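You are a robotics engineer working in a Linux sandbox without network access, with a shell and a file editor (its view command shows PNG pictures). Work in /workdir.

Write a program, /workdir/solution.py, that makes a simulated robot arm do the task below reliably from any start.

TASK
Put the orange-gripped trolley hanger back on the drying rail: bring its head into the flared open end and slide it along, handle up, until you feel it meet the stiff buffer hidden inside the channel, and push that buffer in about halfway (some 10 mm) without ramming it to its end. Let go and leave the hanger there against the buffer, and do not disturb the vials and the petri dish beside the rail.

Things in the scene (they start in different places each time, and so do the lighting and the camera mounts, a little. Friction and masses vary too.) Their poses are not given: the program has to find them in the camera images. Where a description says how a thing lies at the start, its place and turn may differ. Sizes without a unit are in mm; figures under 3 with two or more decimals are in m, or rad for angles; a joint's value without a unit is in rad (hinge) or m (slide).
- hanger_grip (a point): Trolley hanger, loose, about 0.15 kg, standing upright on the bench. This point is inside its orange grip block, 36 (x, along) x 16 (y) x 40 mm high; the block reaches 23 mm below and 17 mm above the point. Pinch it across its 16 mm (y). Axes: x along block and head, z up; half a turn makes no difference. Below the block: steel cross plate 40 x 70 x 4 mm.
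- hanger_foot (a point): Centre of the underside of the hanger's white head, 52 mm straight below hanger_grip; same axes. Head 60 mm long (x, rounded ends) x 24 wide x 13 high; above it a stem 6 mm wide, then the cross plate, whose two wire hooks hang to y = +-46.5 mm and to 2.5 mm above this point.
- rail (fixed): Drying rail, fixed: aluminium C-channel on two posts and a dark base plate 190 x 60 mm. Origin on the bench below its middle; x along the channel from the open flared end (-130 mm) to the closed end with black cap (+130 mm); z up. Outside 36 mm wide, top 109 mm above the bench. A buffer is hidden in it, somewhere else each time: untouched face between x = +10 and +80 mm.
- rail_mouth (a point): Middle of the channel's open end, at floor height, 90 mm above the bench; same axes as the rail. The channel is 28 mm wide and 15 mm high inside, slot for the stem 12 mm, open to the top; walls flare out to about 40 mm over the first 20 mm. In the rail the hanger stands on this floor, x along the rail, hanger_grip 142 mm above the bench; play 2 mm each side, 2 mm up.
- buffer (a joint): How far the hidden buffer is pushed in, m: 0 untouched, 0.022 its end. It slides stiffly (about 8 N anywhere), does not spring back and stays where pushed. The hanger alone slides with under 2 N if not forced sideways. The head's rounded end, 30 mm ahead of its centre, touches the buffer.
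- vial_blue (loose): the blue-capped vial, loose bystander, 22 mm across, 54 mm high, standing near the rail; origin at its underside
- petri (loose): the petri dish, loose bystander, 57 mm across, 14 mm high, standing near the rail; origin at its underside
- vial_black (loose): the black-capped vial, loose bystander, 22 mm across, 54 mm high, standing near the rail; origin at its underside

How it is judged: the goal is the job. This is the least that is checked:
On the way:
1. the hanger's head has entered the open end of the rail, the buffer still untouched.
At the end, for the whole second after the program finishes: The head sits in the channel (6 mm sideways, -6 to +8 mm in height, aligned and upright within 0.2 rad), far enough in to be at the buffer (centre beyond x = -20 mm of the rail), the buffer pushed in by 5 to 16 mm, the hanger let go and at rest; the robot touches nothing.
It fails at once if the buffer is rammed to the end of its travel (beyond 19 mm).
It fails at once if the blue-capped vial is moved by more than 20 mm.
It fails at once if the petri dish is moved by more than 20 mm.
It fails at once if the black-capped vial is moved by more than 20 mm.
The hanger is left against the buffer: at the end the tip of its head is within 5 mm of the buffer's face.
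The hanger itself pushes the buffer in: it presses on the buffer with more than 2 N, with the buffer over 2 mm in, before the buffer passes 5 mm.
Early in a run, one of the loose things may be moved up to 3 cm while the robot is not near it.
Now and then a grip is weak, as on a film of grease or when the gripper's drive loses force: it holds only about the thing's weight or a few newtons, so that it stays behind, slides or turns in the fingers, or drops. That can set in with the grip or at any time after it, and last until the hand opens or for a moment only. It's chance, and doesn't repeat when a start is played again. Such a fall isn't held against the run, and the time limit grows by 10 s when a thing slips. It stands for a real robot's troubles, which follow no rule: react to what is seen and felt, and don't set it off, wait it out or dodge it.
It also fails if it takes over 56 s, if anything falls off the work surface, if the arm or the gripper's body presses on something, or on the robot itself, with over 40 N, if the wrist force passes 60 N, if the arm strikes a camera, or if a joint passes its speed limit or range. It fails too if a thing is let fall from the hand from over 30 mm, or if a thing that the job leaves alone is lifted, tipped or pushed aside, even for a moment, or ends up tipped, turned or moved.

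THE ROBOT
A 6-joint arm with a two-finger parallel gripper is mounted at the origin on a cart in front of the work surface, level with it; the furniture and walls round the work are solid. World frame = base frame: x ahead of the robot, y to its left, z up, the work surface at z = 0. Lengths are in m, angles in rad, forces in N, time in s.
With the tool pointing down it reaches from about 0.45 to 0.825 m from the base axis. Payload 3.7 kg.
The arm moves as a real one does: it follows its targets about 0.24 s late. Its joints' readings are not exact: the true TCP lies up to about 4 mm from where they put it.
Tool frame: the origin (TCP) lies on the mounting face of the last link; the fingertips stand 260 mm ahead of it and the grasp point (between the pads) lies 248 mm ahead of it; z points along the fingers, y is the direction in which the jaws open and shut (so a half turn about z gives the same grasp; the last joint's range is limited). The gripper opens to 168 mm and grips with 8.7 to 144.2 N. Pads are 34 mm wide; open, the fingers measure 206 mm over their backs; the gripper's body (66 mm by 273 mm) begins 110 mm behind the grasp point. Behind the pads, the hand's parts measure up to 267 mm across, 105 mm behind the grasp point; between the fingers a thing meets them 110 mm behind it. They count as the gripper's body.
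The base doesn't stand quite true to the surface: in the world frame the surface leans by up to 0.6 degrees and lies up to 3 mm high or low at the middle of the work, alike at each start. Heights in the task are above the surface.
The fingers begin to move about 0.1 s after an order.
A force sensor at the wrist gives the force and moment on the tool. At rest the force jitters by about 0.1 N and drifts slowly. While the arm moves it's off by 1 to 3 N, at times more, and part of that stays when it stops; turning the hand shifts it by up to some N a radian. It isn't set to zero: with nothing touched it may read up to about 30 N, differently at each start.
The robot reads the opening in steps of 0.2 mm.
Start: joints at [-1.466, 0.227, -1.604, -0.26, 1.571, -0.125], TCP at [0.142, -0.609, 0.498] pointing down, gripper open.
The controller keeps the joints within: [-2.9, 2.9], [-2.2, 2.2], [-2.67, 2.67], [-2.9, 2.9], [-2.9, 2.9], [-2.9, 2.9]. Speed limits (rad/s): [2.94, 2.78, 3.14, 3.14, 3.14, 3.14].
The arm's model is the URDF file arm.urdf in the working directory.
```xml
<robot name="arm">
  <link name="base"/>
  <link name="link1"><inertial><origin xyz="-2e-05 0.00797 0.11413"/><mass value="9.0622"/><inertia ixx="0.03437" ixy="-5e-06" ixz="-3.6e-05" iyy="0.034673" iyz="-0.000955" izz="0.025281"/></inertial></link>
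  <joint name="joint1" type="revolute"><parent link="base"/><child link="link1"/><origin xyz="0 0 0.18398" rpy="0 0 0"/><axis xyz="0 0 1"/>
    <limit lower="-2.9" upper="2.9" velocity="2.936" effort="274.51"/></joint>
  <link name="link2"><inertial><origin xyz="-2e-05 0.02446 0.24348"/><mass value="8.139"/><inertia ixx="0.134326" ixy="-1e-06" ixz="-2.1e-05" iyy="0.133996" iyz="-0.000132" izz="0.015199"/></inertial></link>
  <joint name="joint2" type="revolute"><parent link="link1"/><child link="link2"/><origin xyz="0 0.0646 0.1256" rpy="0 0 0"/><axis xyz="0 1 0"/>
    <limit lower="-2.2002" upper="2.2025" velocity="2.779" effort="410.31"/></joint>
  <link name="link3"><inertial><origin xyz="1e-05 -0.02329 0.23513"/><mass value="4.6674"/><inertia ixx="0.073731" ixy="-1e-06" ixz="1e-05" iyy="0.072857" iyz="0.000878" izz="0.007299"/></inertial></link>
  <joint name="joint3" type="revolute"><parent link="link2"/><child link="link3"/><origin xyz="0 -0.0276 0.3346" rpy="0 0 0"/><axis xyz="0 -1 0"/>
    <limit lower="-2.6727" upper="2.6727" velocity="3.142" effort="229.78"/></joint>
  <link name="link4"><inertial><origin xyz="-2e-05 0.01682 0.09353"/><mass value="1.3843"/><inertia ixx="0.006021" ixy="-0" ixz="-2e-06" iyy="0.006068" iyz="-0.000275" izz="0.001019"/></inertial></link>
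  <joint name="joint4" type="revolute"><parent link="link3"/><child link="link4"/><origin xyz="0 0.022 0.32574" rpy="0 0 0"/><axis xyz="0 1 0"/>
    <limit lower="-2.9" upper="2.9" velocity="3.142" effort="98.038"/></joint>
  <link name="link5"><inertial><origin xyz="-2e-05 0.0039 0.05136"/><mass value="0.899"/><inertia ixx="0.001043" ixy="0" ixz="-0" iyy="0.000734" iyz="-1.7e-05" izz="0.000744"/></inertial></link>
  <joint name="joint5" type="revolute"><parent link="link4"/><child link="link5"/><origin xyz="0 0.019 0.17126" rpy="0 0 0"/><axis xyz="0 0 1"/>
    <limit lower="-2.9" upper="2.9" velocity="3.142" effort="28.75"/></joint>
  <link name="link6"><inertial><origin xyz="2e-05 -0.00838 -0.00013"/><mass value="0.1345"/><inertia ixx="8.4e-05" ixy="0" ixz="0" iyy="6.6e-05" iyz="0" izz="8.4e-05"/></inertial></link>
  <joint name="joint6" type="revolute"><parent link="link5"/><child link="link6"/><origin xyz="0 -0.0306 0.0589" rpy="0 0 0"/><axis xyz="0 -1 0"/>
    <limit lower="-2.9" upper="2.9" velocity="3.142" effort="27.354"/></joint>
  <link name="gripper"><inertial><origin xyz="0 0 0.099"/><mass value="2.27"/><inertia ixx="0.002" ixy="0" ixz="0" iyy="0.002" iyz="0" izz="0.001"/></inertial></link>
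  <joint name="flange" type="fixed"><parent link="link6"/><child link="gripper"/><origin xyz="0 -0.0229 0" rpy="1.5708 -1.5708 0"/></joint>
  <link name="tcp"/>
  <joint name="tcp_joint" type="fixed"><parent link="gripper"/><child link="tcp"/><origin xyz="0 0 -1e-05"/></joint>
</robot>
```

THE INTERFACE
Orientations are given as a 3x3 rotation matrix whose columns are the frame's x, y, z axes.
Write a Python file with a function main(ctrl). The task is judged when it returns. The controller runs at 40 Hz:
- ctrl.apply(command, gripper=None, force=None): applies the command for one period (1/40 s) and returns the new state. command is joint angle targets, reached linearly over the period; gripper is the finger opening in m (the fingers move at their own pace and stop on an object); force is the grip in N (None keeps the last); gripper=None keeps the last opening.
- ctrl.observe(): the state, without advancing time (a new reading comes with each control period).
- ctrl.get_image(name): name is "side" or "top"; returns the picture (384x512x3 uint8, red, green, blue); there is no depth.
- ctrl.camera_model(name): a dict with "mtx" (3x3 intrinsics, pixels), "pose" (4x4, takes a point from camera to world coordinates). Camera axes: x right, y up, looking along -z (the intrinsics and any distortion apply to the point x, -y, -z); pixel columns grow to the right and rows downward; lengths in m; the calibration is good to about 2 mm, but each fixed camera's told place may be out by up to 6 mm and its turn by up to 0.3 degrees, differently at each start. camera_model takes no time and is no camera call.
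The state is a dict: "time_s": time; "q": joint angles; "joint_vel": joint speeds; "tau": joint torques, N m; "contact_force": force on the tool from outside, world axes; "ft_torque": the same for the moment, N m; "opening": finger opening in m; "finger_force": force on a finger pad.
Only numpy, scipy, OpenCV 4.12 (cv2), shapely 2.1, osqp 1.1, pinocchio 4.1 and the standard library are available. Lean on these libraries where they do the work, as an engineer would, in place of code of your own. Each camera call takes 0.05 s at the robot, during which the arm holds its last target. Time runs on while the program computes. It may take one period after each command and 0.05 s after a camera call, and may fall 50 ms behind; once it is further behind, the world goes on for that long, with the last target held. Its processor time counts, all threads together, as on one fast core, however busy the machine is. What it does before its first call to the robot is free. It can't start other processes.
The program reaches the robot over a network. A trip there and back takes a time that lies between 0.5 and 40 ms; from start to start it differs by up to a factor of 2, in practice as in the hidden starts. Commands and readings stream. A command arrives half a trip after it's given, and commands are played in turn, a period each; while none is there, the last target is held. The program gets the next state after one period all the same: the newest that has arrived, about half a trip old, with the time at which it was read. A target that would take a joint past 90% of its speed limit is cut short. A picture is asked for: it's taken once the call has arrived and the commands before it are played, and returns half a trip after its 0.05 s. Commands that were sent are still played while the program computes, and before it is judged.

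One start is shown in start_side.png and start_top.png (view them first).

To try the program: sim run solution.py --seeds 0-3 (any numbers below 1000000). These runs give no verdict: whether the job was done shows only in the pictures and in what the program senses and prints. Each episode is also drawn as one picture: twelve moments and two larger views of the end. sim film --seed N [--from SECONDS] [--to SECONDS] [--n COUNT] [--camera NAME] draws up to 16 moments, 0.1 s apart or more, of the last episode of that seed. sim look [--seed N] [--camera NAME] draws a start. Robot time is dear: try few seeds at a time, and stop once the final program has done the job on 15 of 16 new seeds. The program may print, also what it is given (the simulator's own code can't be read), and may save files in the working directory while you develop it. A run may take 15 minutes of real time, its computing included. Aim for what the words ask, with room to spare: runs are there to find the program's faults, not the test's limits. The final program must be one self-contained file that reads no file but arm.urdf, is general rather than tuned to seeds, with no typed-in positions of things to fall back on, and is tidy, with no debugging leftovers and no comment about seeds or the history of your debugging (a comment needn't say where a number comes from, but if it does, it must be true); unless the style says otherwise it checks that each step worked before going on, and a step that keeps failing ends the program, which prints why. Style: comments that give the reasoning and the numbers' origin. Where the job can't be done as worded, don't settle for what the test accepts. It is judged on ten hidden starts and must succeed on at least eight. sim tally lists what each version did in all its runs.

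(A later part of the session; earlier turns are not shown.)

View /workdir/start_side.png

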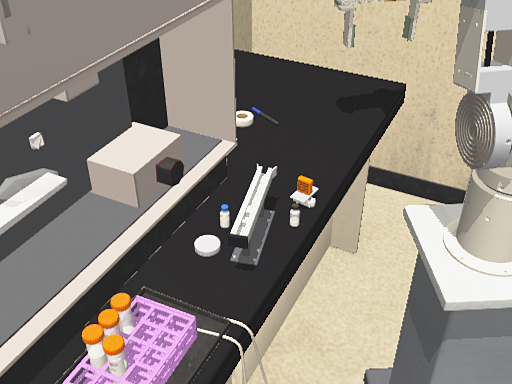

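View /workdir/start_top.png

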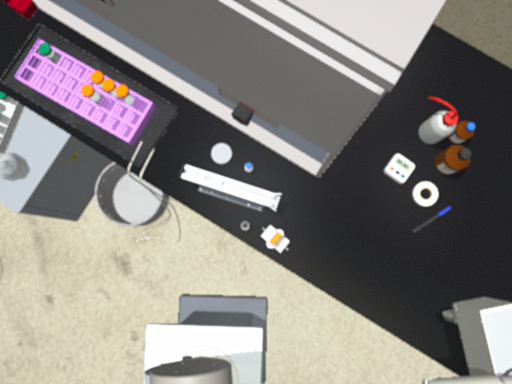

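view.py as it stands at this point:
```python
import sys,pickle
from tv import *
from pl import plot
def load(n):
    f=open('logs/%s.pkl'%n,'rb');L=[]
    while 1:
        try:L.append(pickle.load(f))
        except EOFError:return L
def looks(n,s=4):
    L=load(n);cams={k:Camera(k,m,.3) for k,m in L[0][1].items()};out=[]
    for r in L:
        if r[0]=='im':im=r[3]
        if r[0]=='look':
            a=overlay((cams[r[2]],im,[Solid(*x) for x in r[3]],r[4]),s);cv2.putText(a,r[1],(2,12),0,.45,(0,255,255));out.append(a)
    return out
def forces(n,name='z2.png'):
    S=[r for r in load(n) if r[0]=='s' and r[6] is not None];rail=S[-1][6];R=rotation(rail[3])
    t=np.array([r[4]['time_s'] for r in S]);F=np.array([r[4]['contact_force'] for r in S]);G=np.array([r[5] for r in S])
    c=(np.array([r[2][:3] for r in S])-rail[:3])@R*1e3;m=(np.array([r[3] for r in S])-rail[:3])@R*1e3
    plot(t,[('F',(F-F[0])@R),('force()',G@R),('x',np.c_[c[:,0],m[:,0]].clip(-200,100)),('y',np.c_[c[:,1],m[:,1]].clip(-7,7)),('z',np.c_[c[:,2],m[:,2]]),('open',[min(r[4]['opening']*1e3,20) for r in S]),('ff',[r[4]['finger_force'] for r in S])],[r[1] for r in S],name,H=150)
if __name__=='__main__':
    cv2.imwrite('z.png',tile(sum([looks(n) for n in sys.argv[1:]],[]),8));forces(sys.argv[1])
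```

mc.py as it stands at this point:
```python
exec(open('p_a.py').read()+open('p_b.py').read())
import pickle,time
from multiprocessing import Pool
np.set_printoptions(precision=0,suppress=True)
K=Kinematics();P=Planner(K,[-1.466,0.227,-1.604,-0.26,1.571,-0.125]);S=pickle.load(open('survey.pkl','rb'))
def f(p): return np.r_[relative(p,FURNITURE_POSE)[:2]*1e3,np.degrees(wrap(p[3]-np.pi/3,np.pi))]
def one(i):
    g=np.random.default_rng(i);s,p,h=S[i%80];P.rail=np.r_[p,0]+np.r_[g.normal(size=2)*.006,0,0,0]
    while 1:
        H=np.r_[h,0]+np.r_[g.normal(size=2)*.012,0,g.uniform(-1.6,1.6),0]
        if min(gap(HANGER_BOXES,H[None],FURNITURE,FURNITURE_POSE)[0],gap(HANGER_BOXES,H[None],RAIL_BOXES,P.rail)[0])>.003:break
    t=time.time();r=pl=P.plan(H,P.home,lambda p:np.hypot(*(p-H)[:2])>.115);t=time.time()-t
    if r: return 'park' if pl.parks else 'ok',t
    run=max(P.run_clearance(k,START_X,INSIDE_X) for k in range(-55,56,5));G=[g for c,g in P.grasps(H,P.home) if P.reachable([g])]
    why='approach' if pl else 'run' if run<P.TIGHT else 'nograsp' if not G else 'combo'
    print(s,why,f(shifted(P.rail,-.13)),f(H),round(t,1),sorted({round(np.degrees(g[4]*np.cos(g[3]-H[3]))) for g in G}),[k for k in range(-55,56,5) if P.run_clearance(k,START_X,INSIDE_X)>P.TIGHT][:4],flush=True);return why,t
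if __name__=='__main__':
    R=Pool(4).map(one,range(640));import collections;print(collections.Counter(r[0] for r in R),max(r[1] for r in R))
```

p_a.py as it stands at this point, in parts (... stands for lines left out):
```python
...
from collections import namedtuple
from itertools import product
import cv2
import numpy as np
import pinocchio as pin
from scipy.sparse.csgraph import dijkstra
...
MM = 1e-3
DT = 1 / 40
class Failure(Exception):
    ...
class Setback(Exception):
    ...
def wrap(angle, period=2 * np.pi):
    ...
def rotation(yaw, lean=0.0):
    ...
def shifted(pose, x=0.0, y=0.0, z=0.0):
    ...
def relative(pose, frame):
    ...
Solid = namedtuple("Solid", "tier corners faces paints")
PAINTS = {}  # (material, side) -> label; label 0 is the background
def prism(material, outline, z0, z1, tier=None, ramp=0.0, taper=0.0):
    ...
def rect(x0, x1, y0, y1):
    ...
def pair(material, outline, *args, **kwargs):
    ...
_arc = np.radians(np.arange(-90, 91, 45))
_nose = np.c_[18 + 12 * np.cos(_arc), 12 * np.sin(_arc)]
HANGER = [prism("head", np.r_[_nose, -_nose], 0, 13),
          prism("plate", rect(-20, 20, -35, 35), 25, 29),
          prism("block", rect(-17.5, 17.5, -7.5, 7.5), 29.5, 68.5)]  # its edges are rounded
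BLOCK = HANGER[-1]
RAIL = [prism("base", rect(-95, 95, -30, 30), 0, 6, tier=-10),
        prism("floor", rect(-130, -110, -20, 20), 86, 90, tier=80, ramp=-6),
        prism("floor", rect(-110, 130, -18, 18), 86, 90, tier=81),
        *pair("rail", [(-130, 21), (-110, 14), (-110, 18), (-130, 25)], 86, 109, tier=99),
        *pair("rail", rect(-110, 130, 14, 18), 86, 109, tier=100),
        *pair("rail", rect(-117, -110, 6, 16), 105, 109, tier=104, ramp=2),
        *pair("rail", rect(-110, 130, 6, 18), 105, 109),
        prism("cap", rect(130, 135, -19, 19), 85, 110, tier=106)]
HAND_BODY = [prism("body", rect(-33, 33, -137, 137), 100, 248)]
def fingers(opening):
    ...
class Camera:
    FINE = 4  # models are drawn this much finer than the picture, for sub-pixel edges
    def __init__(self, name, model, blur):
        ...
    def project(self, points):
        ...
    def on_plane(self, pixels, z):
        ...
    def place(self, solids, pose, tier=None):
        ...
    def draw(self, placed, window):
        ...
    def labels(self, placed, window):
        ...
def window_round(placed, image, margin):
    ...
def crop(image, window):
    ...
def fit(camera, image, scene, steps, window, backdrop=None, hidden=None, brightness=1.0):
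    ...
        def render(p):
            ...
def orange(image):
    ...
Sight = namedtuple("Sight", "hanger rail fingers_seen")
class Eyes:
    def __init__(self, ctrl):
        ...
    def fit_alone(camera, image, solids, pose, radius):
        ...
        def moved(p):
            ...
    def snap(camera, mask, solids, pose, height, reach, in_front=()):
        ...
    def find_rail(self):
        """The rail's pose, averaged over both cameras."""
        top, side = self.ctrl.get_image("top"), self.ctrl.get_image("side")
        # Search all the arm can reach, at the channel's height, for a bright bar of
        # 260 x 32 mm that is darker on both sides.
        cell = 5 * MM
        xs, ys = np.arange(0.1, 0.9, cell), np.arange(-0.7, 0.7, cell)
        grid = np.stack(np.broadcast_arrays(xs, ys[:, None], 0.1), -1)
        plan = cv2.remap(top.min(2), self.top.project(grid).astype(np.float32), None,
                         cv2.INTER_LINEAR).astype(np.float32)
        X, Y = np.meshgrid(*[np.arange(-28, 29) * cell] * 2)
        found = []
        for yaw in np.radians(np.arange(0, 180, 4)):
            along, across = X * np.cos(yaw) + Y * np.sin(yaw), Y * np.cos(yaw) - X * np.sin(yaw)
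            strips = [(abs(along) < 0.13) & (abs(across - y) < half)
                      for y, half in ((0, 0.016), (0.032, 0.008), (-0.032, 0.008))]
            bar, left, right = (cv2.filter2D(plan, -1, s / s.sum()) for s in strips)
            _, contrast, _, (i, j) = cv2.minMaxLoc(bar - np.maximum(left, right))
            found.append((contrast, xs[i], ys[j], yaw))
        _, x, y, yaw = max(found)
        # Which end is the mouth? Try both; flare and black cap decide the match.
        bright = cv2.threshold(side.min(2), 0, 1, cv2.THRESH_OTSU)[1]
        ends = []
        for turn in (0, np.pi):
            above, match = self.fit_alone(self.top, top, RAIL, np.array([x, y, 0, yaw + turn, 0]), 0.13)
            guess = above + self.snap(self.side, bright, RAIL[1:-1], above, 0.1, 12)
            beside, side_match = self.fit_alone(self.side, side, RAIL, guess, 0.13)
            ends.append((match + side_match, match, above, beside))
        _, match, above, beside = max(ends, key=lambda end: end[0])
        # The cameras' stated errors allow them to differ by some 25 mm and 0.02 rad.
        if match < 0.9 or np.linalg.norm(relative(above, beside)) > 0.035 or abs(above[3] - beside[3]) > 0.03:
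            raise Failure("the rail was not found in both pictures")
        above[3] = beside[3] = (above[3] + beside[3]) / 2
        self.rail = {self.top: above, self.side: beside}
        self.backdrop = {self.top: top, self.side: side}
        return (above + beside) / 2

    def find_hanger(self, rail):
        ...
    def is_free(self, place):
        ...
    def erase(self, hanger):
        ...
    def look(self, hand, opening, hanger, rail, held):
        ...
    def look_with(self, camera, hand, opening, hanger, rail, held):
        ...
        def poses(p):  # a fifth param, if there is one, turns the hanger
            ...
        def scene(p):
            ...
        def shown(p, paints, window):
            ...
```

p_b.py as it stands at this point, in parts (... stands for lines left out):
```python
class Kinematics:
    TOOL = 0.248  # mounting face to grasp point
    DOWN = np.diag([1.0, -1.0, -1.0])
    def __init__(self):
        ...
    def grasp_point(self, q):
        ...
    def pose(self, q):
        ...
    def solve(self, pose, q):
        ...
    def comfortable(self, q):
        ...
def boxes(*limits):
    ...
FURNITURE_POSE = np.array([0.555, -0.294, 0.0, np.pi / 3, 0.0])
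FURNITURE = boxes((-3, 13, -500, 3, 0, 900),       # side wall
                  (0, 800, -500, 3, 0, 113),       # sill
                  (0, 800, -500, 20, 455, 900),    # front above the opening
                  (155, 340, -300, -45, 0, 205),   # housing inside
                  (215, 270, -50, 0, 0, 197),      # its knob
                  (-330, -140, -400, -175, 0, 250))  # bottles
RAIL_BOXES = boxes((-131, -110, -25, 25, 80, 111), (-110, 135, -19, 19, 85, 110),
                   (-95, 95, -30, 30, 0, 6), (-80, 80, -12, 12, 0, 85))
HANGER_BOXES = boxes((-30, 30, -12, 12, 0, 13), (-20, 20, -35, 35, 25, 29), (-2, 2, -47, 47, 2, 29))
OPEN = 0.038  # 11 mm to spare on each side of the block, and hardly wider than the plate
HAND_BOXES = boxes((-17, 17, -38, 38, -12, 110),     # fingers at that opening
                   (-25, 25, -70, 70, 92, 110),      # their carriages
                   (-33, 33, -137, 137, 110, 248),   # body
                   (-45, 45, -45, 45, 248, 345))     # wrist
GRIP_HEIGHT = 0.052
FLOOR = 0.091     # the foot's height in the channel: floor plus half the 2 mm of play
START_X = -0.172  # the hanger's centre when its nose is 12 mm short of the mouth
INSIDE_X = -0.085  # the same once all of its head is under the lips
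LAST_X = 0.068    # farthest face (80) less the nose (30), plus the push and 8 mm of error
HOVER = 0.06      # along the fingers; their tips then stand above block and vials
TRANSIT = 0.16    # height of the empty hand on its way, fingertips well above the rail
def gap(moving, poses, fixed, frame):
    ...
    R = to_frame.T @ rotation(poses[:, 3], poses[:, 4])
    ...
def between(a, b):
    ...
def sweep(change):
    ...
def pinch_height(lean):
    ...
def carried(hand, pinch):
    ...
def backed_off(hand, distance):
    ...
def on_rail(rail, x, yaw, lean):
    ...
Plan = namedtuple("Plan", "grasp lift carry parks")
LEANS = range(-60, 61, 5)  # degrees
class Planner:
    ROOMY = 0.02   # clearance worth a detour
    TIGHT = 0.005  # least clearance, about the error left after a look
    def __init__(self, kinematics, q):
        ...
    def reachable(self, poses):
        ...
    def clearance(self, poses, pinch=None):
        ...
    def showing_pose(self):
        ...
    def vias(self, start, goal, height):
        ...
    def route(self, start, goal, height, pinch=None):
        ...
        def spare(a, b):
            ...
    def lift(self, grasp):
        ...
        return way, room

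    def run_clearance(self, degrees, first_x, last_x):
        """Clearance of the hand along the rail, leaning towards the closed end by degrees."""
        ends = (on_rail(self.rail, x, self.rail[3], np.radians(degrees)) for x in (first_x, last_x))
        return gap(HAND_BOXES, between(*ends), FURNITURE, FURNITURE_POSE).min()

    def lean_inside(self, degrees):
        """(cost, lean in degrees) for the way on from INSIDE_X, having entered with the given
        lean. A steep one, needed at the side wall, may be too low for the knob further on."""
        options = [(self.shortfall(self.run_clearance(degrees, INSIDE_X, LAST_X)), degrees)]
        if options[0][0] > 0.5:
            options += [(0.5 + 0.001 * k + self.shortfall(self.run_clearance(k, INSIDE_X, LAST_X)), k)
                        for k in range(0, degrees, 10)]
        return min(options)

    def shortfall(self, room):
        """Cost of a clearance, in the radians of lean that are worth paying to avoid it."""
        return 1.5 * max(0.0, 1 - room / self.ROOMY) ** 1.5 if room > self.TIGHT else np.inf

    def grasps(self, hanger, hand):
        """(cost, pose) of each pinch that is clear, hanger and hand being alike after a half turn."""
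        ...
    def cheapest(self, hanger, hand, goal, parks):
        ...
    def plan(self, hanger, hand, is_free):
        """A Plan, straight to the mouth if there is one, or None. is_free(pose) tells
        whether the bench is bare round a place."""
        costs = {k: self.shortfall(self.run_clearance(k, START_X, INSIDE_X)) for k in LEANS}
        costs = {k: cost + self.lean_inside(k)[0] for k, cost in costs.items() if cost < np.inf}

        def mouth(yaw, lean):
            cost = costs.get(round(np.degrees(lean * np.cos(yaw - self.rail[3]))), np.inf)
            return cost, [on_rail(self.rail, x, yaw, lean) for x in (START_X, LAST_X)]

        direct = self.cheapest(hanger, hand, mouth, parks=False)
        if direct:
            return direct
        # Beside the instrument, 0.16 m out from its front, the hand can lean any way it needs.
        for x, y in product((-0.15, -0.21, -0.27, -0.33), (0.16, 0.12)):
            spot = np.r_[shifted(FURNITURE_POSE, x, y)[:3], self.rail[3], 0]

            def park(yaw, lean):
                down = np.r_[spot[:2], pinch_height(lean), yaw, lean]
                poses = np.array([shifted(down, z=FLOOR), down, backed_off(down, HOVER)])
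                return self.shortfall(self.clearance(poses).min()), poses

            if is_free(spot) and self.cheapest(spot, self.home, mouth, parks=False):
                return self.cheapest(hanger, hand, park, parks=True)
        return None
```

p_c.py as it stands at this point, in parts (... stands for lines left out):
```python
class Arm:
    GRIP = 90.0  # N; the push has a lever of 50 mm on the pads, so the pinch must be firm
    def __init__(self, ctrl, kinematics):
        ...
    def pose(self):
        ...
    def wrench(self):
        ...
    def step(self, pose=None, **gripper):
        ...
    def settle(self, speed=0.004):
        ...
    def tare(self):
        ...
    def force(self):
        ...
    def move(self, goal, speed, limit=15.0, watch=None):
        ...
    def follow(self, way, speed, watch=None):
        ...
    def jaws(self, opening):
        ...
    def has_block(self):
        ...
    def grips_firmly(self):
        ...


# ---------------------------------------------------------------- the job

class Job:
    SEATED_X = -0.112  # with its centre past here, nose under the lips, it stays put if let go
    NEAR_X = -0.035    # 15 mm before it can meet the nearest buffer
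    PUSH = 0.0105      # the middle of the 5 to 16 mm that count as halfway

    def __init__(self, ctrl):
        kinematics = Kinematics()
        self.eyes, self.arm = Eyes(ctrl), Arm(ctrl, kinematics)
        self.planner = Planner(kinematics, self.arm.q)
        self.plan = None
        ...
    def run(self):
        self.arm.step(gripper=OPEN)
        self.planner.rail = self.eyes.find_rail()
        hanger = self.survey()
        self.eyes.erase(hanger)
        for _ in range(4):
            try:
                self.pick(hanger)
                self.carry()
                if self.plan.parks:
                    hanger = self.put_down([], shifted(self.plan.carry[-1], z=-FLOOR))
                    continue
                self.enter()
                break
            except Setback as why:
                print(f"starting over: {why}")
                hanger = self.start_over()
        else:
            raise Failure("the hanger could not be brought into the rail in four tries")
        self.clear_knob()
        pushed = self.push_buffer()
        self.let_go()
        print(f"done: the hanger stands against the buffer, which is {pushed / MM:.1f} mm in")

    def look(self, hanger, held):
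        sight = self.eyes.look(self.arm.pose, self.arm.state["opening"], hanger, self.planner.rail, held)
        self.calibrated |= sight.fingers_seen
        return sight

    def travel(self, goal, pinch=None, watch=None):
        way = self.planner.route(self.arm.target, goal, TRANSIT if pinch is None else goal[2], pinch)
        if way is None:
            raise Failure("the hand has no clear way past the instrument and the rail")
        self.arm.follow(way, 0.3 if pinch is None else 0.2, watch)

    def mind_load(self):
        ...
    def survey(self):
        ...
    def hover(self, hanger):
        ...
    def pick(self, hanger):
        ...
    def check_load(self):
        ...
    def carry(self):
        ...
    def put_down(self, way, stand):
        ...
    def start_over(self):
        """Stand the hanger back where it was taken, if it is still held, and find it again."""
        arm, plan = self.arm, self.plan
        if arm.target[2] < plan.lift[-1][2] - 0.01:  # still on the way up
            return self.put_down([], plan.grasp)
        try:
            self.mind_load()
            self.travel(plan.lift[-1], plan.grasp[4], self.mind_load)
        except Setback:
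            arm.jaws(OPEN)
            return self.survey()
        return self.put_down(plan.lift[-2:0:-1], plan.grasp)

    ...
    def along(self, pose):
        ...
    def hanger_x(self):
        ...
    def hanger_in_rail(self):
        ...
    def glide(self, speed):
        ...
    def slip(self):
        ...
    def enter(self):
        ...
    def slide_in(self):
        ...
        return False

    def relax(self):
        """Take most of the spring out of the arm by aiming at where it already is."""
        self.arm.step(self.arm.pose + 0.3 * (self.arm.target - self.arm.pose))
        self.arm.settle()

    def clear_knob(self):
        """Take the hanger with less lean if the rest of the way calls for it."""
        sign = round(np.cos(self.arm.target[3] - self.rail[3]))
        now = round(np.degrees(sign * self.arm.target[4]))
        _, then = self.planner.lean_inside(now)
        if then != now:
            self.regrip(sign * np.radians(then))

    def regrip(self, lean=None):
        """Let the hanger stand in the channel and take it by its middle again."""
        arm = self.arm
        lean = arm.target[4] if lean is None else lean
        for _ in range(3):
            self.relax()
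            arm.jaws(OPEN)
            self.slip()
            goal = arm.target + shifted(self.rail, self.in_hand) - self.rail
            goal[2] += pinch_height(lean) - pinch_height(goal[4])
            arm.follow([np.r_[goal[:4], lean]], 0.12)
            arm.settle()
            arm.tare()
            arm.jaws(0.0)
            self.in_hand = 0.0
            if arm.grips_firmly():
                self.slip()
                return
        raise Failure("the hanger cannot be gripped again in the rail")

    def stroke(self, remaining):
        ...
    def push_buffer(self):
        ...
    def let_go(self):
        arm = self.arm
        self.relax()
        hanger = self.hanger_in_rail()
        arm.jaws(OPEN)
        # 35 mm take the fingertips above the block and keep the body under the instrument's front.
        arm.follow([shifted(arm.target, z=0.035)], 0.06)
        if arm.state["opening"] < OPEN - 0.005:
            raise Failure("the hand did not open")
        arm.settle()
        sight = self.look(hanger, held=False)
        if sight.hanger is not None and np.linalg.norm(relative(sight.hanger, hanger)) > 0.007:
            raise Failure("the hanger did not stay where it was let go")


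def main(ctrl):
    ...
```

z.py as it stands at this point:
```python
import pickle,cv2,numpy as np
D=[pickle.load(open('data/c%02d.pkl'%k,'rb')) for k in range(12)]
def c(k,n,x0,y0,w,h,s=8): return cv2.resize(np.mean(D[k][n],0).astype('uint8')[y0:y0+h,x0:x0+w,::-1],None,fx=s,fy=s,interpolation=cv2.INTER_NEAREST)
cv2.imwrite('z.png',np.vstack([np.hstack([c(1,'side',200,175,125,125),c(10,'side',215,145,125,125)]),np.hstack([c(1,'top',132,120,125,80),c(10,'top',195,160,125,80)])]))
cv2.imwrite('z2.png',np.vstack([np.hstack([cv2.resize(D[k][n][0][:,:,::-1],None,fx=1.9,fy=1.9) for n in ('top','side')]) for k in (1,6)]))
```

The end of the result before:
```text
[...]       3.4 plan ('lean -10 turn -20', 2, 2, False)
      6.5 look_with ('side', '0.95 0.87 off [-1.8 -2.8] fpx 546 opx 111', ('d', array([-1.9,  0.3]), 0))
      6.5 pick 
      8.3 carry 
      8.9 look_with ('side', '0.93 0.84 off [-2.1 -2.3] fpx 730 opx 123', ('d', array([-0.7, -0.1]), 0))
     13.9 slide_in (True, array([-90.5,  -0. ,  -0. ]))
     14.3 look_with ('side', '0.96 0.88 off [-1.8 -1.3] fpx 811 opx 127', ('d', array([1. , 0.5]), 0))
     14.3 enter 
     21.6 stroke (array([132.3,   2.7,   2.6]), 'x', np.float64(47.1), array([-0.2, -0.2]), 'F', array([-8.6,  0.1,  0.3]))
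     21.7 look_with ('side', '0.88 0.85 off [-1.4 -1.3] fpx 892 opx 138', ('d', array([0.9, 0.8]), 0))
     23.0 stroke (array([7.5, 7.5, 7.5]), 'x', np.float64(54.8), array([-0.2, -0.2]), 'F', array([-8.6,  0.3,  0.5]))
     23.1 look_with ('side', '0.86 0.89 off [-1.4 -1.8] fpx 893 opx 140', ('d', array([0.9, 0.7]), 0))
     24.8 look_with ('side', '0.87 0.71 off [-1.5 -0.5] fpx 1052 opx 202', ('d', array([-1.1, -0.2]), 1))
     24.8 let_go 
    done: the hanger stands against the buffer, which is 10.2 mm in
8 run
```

```bash
cd /workdir; python view.py 96874 66588; cat > t5.py <<'E'
from view import *
import p_a
exec(open('p_b.py').read())
o=[]
for n in ('68456','45510'):
    L=load(n);ims=[r for r in L if r[0]=='im'];c=C(L[0][1],{r[1]:r[3] for r in ims[:2]});e=Eyes(c)
    f=Eyes.fit_alone
    def g(cam,im,sol,pose,rad):
        r=f(cam,im,sol,pose,rad)
        print(cam.name,r[0]*1e3,round(r[1],3))
        if sol is RAIL: o.append(overlay((cam,im,cam.place(sol,r[0]),window_round(cam.place(sol,r[0]),im,30)),2.5))
        return r
    e.fit_alone=g
    try:
        r=e.find_rail();h=e.find_hanger(r);print([np.r_[relative(p,FURNITURE_POSE)*1e3,np.degrees(p[3])-60] for p in (shifted(r,-.13),h)])
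    except Failure as x:print(x)
cv2.imwrite('z3.png',tile(o,4))
E
python t5.py
```

View /workdir/z.png

View /workdir/z2.png

View /workdir/z3.png

```text
top [ 455.6 -140.8    0.  1258.8    0. ] 0.986
side [ 450.2 -149.9   -0.  1260.4    0. ] 0.954
top [ 456.2 -138.7    0.  4398.3    0. ] 0.965
side [ 442.  -177.6   -0.  4400.8    0. ] 0.876
top [807.3 311.2   0.  972.    0. ] 0.639
top [  784.7   259.4     0.  -3121.8     0. ] 0.69
top [ 783.6  349.1    0.  1346.2    0. ] 0.754
top [  706.7  -676.2     0.  -2922.1     0. ] 0.43
top [ 344.4 -315.6    0.  2168.9    0. ] 0.938
[array([-49.4, 135.3,  -0. ,  12.2]), array([-129.3,  171.6,   -0. ,   64.3])]
top [ 547.6  -11.5    0.  1147.5    0. ] 0.974
side [ 535.9  -53.1   -0.  1149.2    0. ] 0.731
top [ 549.1   -8.6    0.  4290.2    0. ] 0.954
side [ 550.3  -14.8   -0.  4263.7    0. ] 0.633
the rail was not found in both pictures
```

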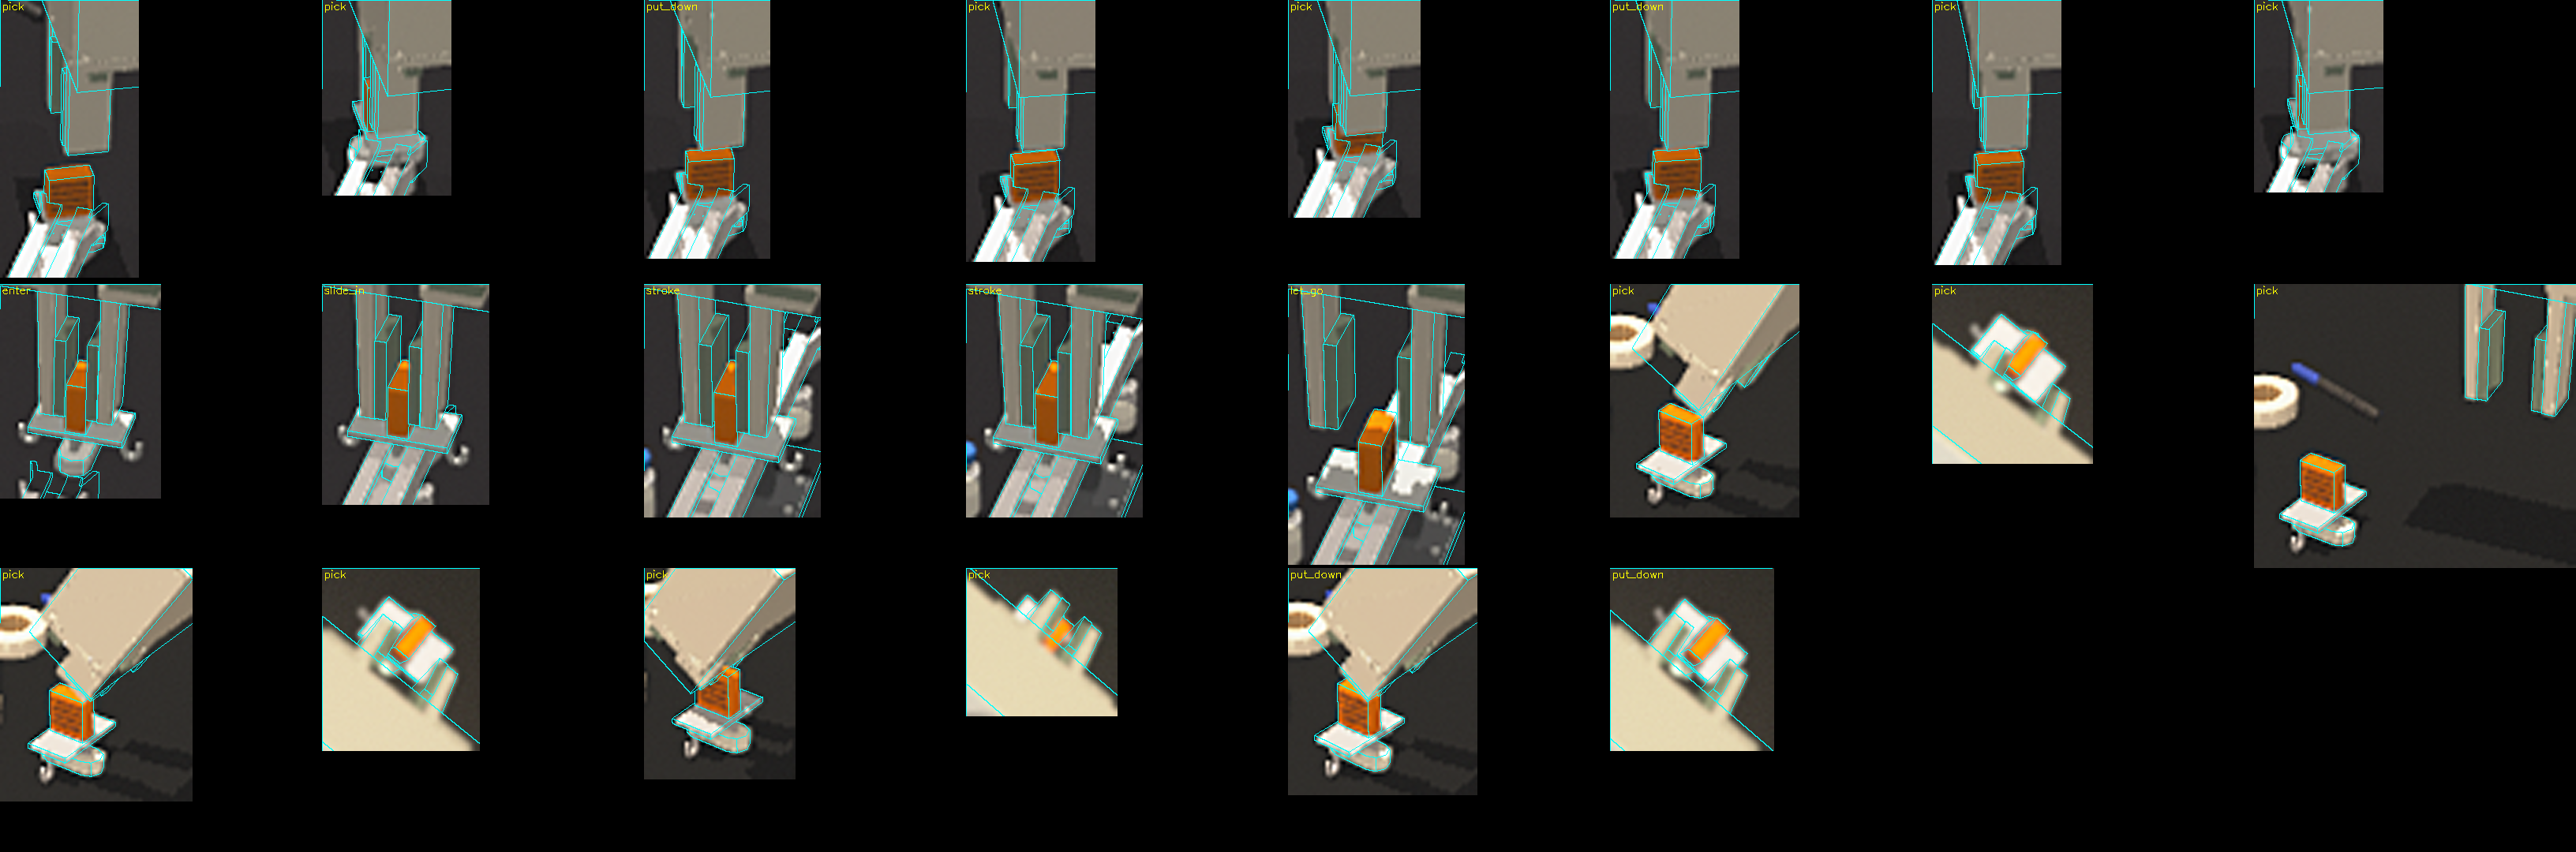

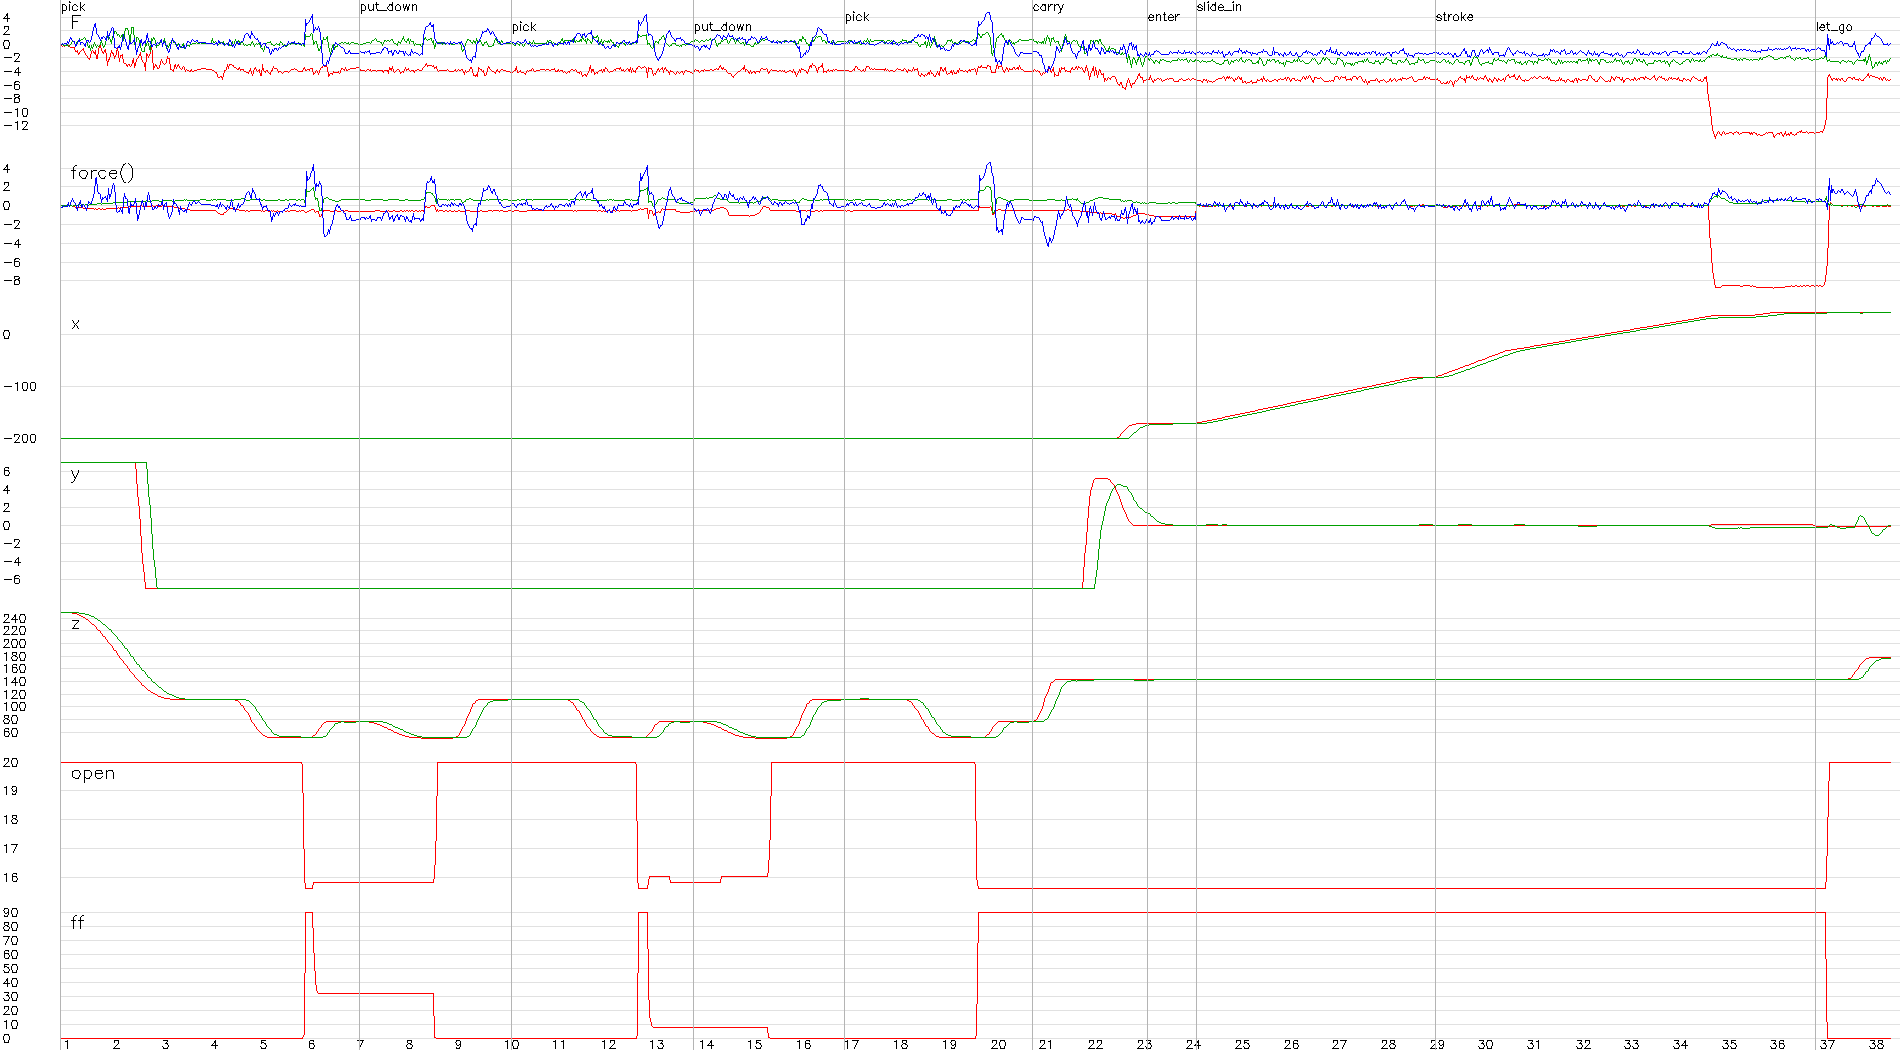

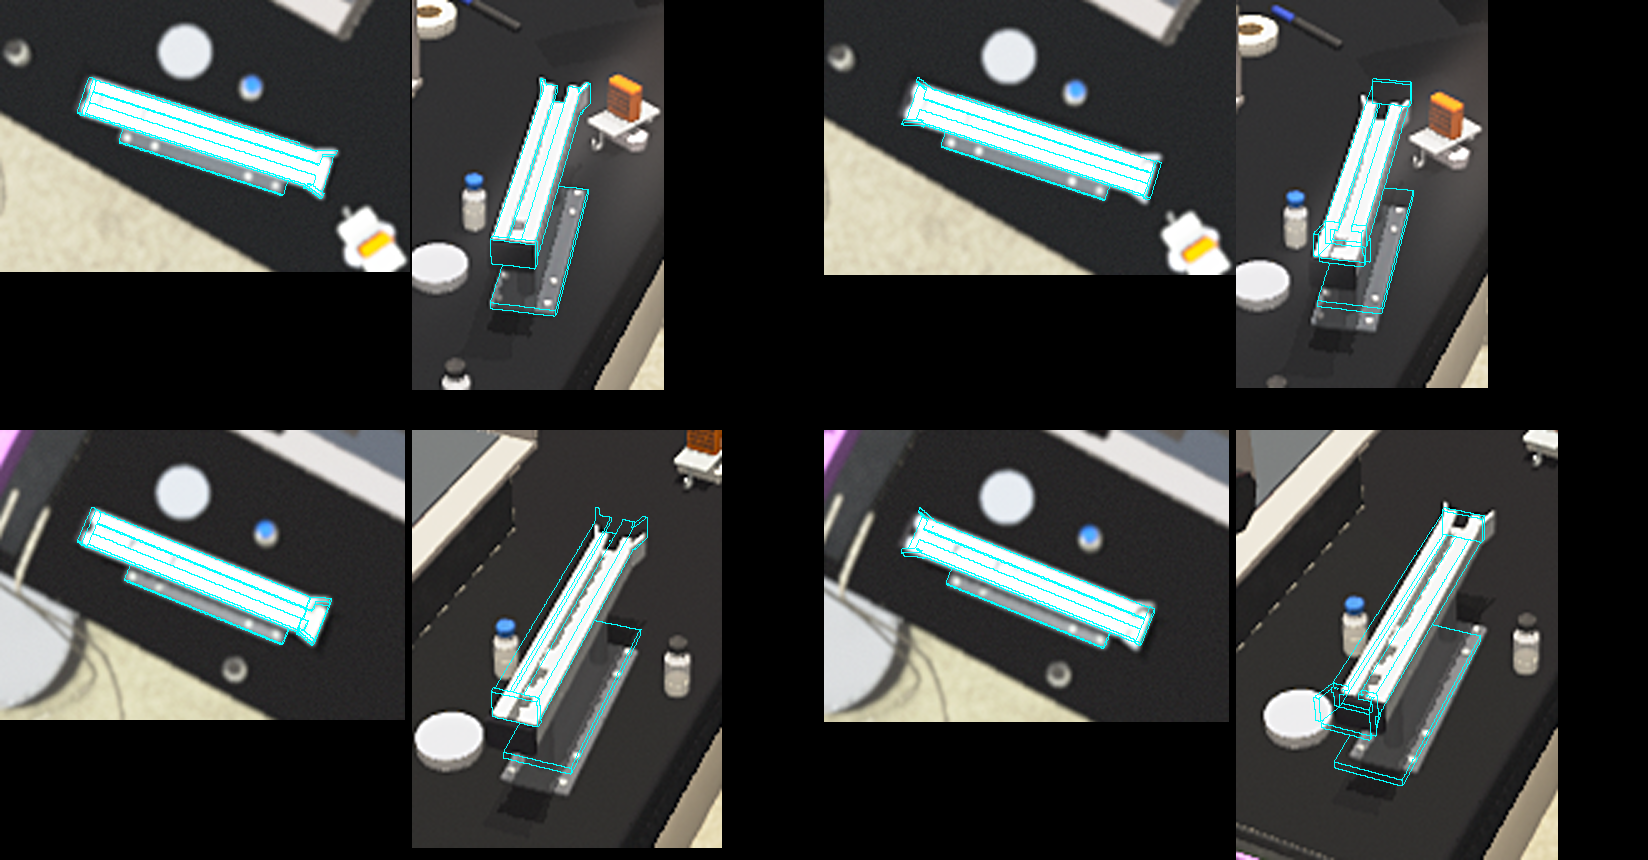

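```bash
cd /workdir; python - <<'E'
s=open('p_a.py').read()
a=s.index("        # Which end is the mouth?");b=s.index("        # The cameras' stated")
s=s[:a]+'''        # Which end is the mouth? Try both; the flare decides the match.
        above, match = max((self.fit_alone(self.top, top, RAIL, np.array([x, y, 0, yaw + turn, 0]), 0.13)
                            for turn in (0, np.pi)), key=lambda result: result[1])
        # From the side, the whole channel or only its lips may be lit. Start from either.
        bright = cv2.threshold(side.min(2), 0, 1, cv2.THRESH_OTSU)[1]
        shifts = [0] + [self.snap(self.side, bright, lit, above, 0.1, 8) for lit in (CHANNEL + LIPS, LIPS)]
        beside, _ = max((self.fit_alone(self.side, side, RAIL, above + shift, 0.13) for shift in shifts),
                        key=lambda result: result[1])
'''+s[b:]
a=s.index("RAIL = [");b=s.index("HAND_BODY")
s=s[:a]+'''CHANNEL = [prism("floor", rect(-130, -110, -20, 20), 86, 90, tier=80, ramp=-6),
           prism("floor", rect(-110, 130, -18, 18), 86, 90, tier=81),
           *pair("rail", [(-130, 21), (-110, 14), (-110, 18), (-130, 25)], 86, 109, tier=99),
           *pair("rail", rect(-110, 130, 14, 18), 86, 109, tier=100)]
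LIPS = [*pair("rail", rect(-117, -110, 6, 16), 105, 109, tier=104, ramp=2),
        *pair("rail", rect(-110, 130, 6, 18), 105, 109)]
RAIL = [prism("base", rect(-95, 95, -30, 30), 0, 6, tier=-10), *CHANNEL, *LIPS,
        prism("cap", rect(130, 135, -19, 19), 85, 110, tier=106)]
'''+s[b:]
open('p_a.py','w').write(s)

s=open('p_b.py').read()
a=s.index("    def lean_inside");b=s.index("    def shortfall")
s=s[:a]+'''    def inside_costs(self):
        """Cost of each lean for the way on from INSIDE_X."""
        return {k: self.shortfall(self.run_clearance(k, INSIDE_X, LAST_X)) for k in LEANS}

    @staticmethod
    def lean_inside(degrees, costs):
        """(cost, lean in degrees) for the way on, having entered with the given lean. The
        channel holds the hanger, so the hand can let go and come back with another: to
        get round the side wall, or because a steep lean is too low for the knob."""
        return min([(costs[degrees], degrees)] + [(0.6 + 0.005 * abs(k) + costs[k], k) for k in LEANS])

'''+s[b:]
s=s.replace('''        costs = {k: self.shortfall(self.run_clearance(k, START_X, INSIDE_X)) for k in LEANS}
        costs = {k: cost + self.lean_inside(k)[0] for k, cost in costs.items() if cost < np.inf}
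''','''        inside = self.inside_costs()
        costs = {k: self.shortfall(self.run_clearance(k, START_X, INSIDE_X)) + self.lean_inside(k, inside)[0]
                 for k in LEANS}
''').replace('''costs.get(round(np.degrees(lean * np.cos(yaw - self.rail[3]))), np.inf)''','''costs[round(np.degrees(lean * np.cos(yaw - self.rail[3])))]''')
open('p_b.py','w').write(s)

s=open('p_c.py').read()
s=s.replace('''    def travel(self, goal, pinch=None, watch=None):
        way = self.planner.route(self.arm.target, goal, TRANSIT if pinch is None else goal[2], pinch)''','''    def travel(self, goal, height=TRANSIT, pinch=None, watch=None):
        way = self.planner.route(self.arm.target, goal, height, pinch)''').replace("self.travel(plan.lift[-1], plan.grasp[4]","self.travel(plan.lift[-1], plan.lift[-1][2], plan.grasp[4]")
s=s.replace("clear_knob","change_lean").replace("with less lean if","with another lean if").replace("lean_inside(now)","lean_inside(now, self.planner.inside_costs())")
s=s.replace('''        lean = arm.target[4] if lean is None else lean
''','')
s=s.replace('''            goal[2] += pinch_height(lean) - pinch_height(goal[4])
            arm.follow([np.r_[goal[:4], lean]], 0.12)
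''','''            if lean is not None:
                goal = np.r_[shifted(goal, z=pinch_height(lean) - pinch_height(goal[4]))[:4], lean]
                arm.follow([shifted(arm.target, z=self.CLEAR)], 0.1)
                self.travel(shifted(goal, z=self.CLEAR), goal[2] + self.CLEAR)
                arm.settle(speed=0.02)
                lean = None
            arm.follow([goal], 0.06)
''')
s=s.replace('''        # 35 mm take the fingertips above the block and keep the body under the instrument's front.
        arm.follow([shifted(arm.target, z=0.035)], 0.06)''','''        arm.follow([shifted(arm.target, z=self.CLEAR)], 0.06)''')
s=s.replace('''    PUSH = 0.0105 ''','''    CLEAR = 0.038      # lifts the fingertips 9 mm above the block, the body still under the instrument's front
    PUSH = 0.0105 ''')
open('p_c.py','w').write(s)
E
cat > t6.py <<'E'
from view import *
import glob
exec(open('p_b.py').read())
np.set_printoptions(precision=1,suppress=True)
cs=[]
for k in range(12):
    d=pickle.load(open('data/c%02d.pkl'%k,'rb'));cs.append((k,C({n:d[n+'_m'] for n in('top','side')},{n:d[n][0] for n in('top','side')})))
for f in sorted(glob.glob('logs/*.pkl')):
    n=f[5:10];L=load(n);cs.append((n,C(L[0][1],{r[1]:r[3] for r in [r for r in L if r[0]=='im'][:2]})))
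for n,c in cs:
    e=Eyes(c);m=[];f=Eyes.fit_alone
    def g(*a): r=f(*a);m.append(np.r_[r[1]*100,r[0][1]*1e3,r[0][3]*1e3]);return r
    e.fit_alone=g;e.find_rail();m=np.array(m);print(n,m[:,0],m[2:,1]-e.rail[e.top][1]*1e3,(m[2+m[2:,0].argmax(),2]-m[m[:2,0].argmax(),2]).round(1))
K=Kinematics();P=Planner(K,[-1.466,0.227,-1.604,-0.26,1.571,-0.125])
L=load('66588');S=[r for r in L if r[0]=='s'];P.rail=S[-1][6]
g=[r[2] for r in S if r[4]['opening']<.02][0];h=carried(g,g[4]);print(relative(h,FURNITURE_POSE)*1e3,np.degrees(h[3])-60)
for l in range(-60,61,5):
    l=np.radians(l);p=np.r_[h[:2],pinch_height(l),h[3],l];sw=np.arctan2(p[1],p[0])-np.arctan2(P.home[1],P.home[0]);q=K.solve(p,P.home_q+[sw,0,0,0,0,sw-(p[3]-P.home[3])])
    if q is not None: ok=K.comfortable(q);w=K.data.oMi[4].translation;print(round(np.degrees(l)),round(P.clearance(between(backed_off(p,HOVER),p)).min()*1e3),ok,np.round(q*100),np.hypot(*w[:2])*1e3//1,w[2]*1e3//1)
E
python t6.py; OMP_NUM_THREADS=1 python mc.py | tail -1
```

```text
0 [97.6 95.3 71.  82.4 87.3] [ 4.1 -2.8  8.2] 4.2
1 [97.9 96.7 96.3 96.4 96.5] [-5.7 -5.9 -9. ] 0.6
2 [98.6 96.3 91.2 91.2 91.2] [0.2 0.  0.2] 2.3
3 [97.9 96.1 92.6 92.9 92.8] [2.9 4.5 4.7] 8.9
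4 [97.4 95.5 91.4 91.2 91.1] [12.1 11.8 12.6] 3.4
5 [98.6 95.6 91.5 76.5 91.5] [  0.9 -28.6   0.9] 8.6
6 [98.8 97.8 94.2 94.3 94.3] [6.5 9.  9. ] -2.8
7 [98.2 96.6 92.3 81.2 92.3] [  3.8 -25.3   4. ] 3.9
8 [97.9 95.2 95.7 96.2 96.2] [ -6.1 -10.  -10. ] 2.3
9 [99.  97.1 95.4 95.5 95.4] [9.9 9.8 9.8] 5.0
10 [98.3 96.8 85.6 92.3 92.3] [-2.9 -2.3 -2.3] 3.9
11 [98.6 96.7 81.  95.4 95.4] [ 7.2 14.5 14.3] 8.1
01004 [98.2 96.  92.6 93.7 93.7] [ 0.1 -2.9 -2.9] 2.7
03248 [96.1 95.8 92.4 92.4 92.4] [2.4 2.4 2.4] 1.9
43646 [98.6 97.2 95.2 94.8 94.3] [10.8 11.3 13. ] 6.6
45510 [97.4 95.4 93.2 76.7 93.1] [-10.5 -19.9 -13.9] 4.8
51548 [98.6 96.9 91.  91.  91. ] [4.4 4.4 4.4] 0.9
54732 [98.5 97.1 93.5 93.5 93.5] [5.2 5.2 5.2] 2.0
66588 [98.  96.9 93.8 94.7 94.7] [-6.9 -9.9 -9.9] 3.9
68456 [98.6 96.5 95.4 95.4 95.4] [-5.5 -9.1 -9.2] 1.5
74561 [98.3 95.7 90.3 91.4 91.2] [-1.3 -5.1 -5.1] 3.3
85364 [97.2 96.2 95.7 96.1 96.1] [-13.3 -16.8 -16.8] 3.3
88289 [98.5 96.3 91.2 91.3 91.2] [0.1 0.2 0.1] 2.6
91347 [98.3 96.9 83.1 92.3 92.3] [-2.7 -2.8 -2.8] 3.3
95792 [98.2 96.2 94.  94.  94. ] [8.4 9.  8.4] 6.4
96604 [98.2 96.7 92.9 94.4 94. ] [3.9 5.6 4.4] 3.0
96874 [98.6 96.8 92.7 90.  93.3] [ -0.6 -26.3  -4.9] 3.8
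[-116.3    2.8   -0. ] -102.38675050348795
-60 50 False [ -84.  152. -189. -288.  165.   -5.] 254.0 12.0
-55 43 False [ -83.  142. -199. -279.  165.   -5.] 252.0 45.0
-50 35 False [ -83.  131. -207. -268.  164.   -6.] 252.0 78.0
-45 27 False [ -82.  120. -214. -255.  163.   -6.] 255.0 111.0
-40 18 True [ -82.  108. -218. -239.  162.   -6.] 261.0 143.0
-35 8 True [ -82.   96. -221. -221.  162.   -6.] 270.0 174.0
-30 -1 True [ -81.   85. -222. -202.  161.   -6.] 281.0 205.0
-25 -11 True [ -81.   75. -220. -182.  160.   -6.] 295.0 234.0
-20 -21 True [ -81.   67. -216. -161.  159.   -6.] 312.0 261.0
-15 -26 True [ -80.   61. -211. -140.  159.   -6.] 331.0 287.0
-10 -26 True [ -80.   57. -203. -121.  158.   -6.] 352.0 311.0
-5 -26 True [ -80.   55. -195. -101.  158.   -6.] 375.0 333.0
0 0 True [ -80.   56. -184.  -83.  157.   -6.] 401.0 353.0
5 -26 True [ -79.   57. -173.  -64.  157.   -5.] 428.0 373.0
10 -23 True [ -79.   61. -160.  -46.  156.   -5.] 456.0 391.0
15 -21 True [ -79.   66. -146.  -28.  156.   -5.] 486.0 406.0
20 -19 True [ -79.   72. -130.  -10.  155.   -5.] 517.0 419.0
25 -17 True [ -79.   80. -112.    8.  155.   -4.] 549.0 428.0
30 -15 True [-78.  91. -92.  27. 155.  -4.] 581.0 434.0
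35 -13 True [-78. 104. -65.  49. 155.  -4.] 614.0 438.0
40 -29 False [-78. 129. -17.  81. 154.  -3.] 647.0 438.0
Counter({'ok': 591, 'park': 24, 'nograsp': 22, 'combo': 3}) 1.4999141693115234
```

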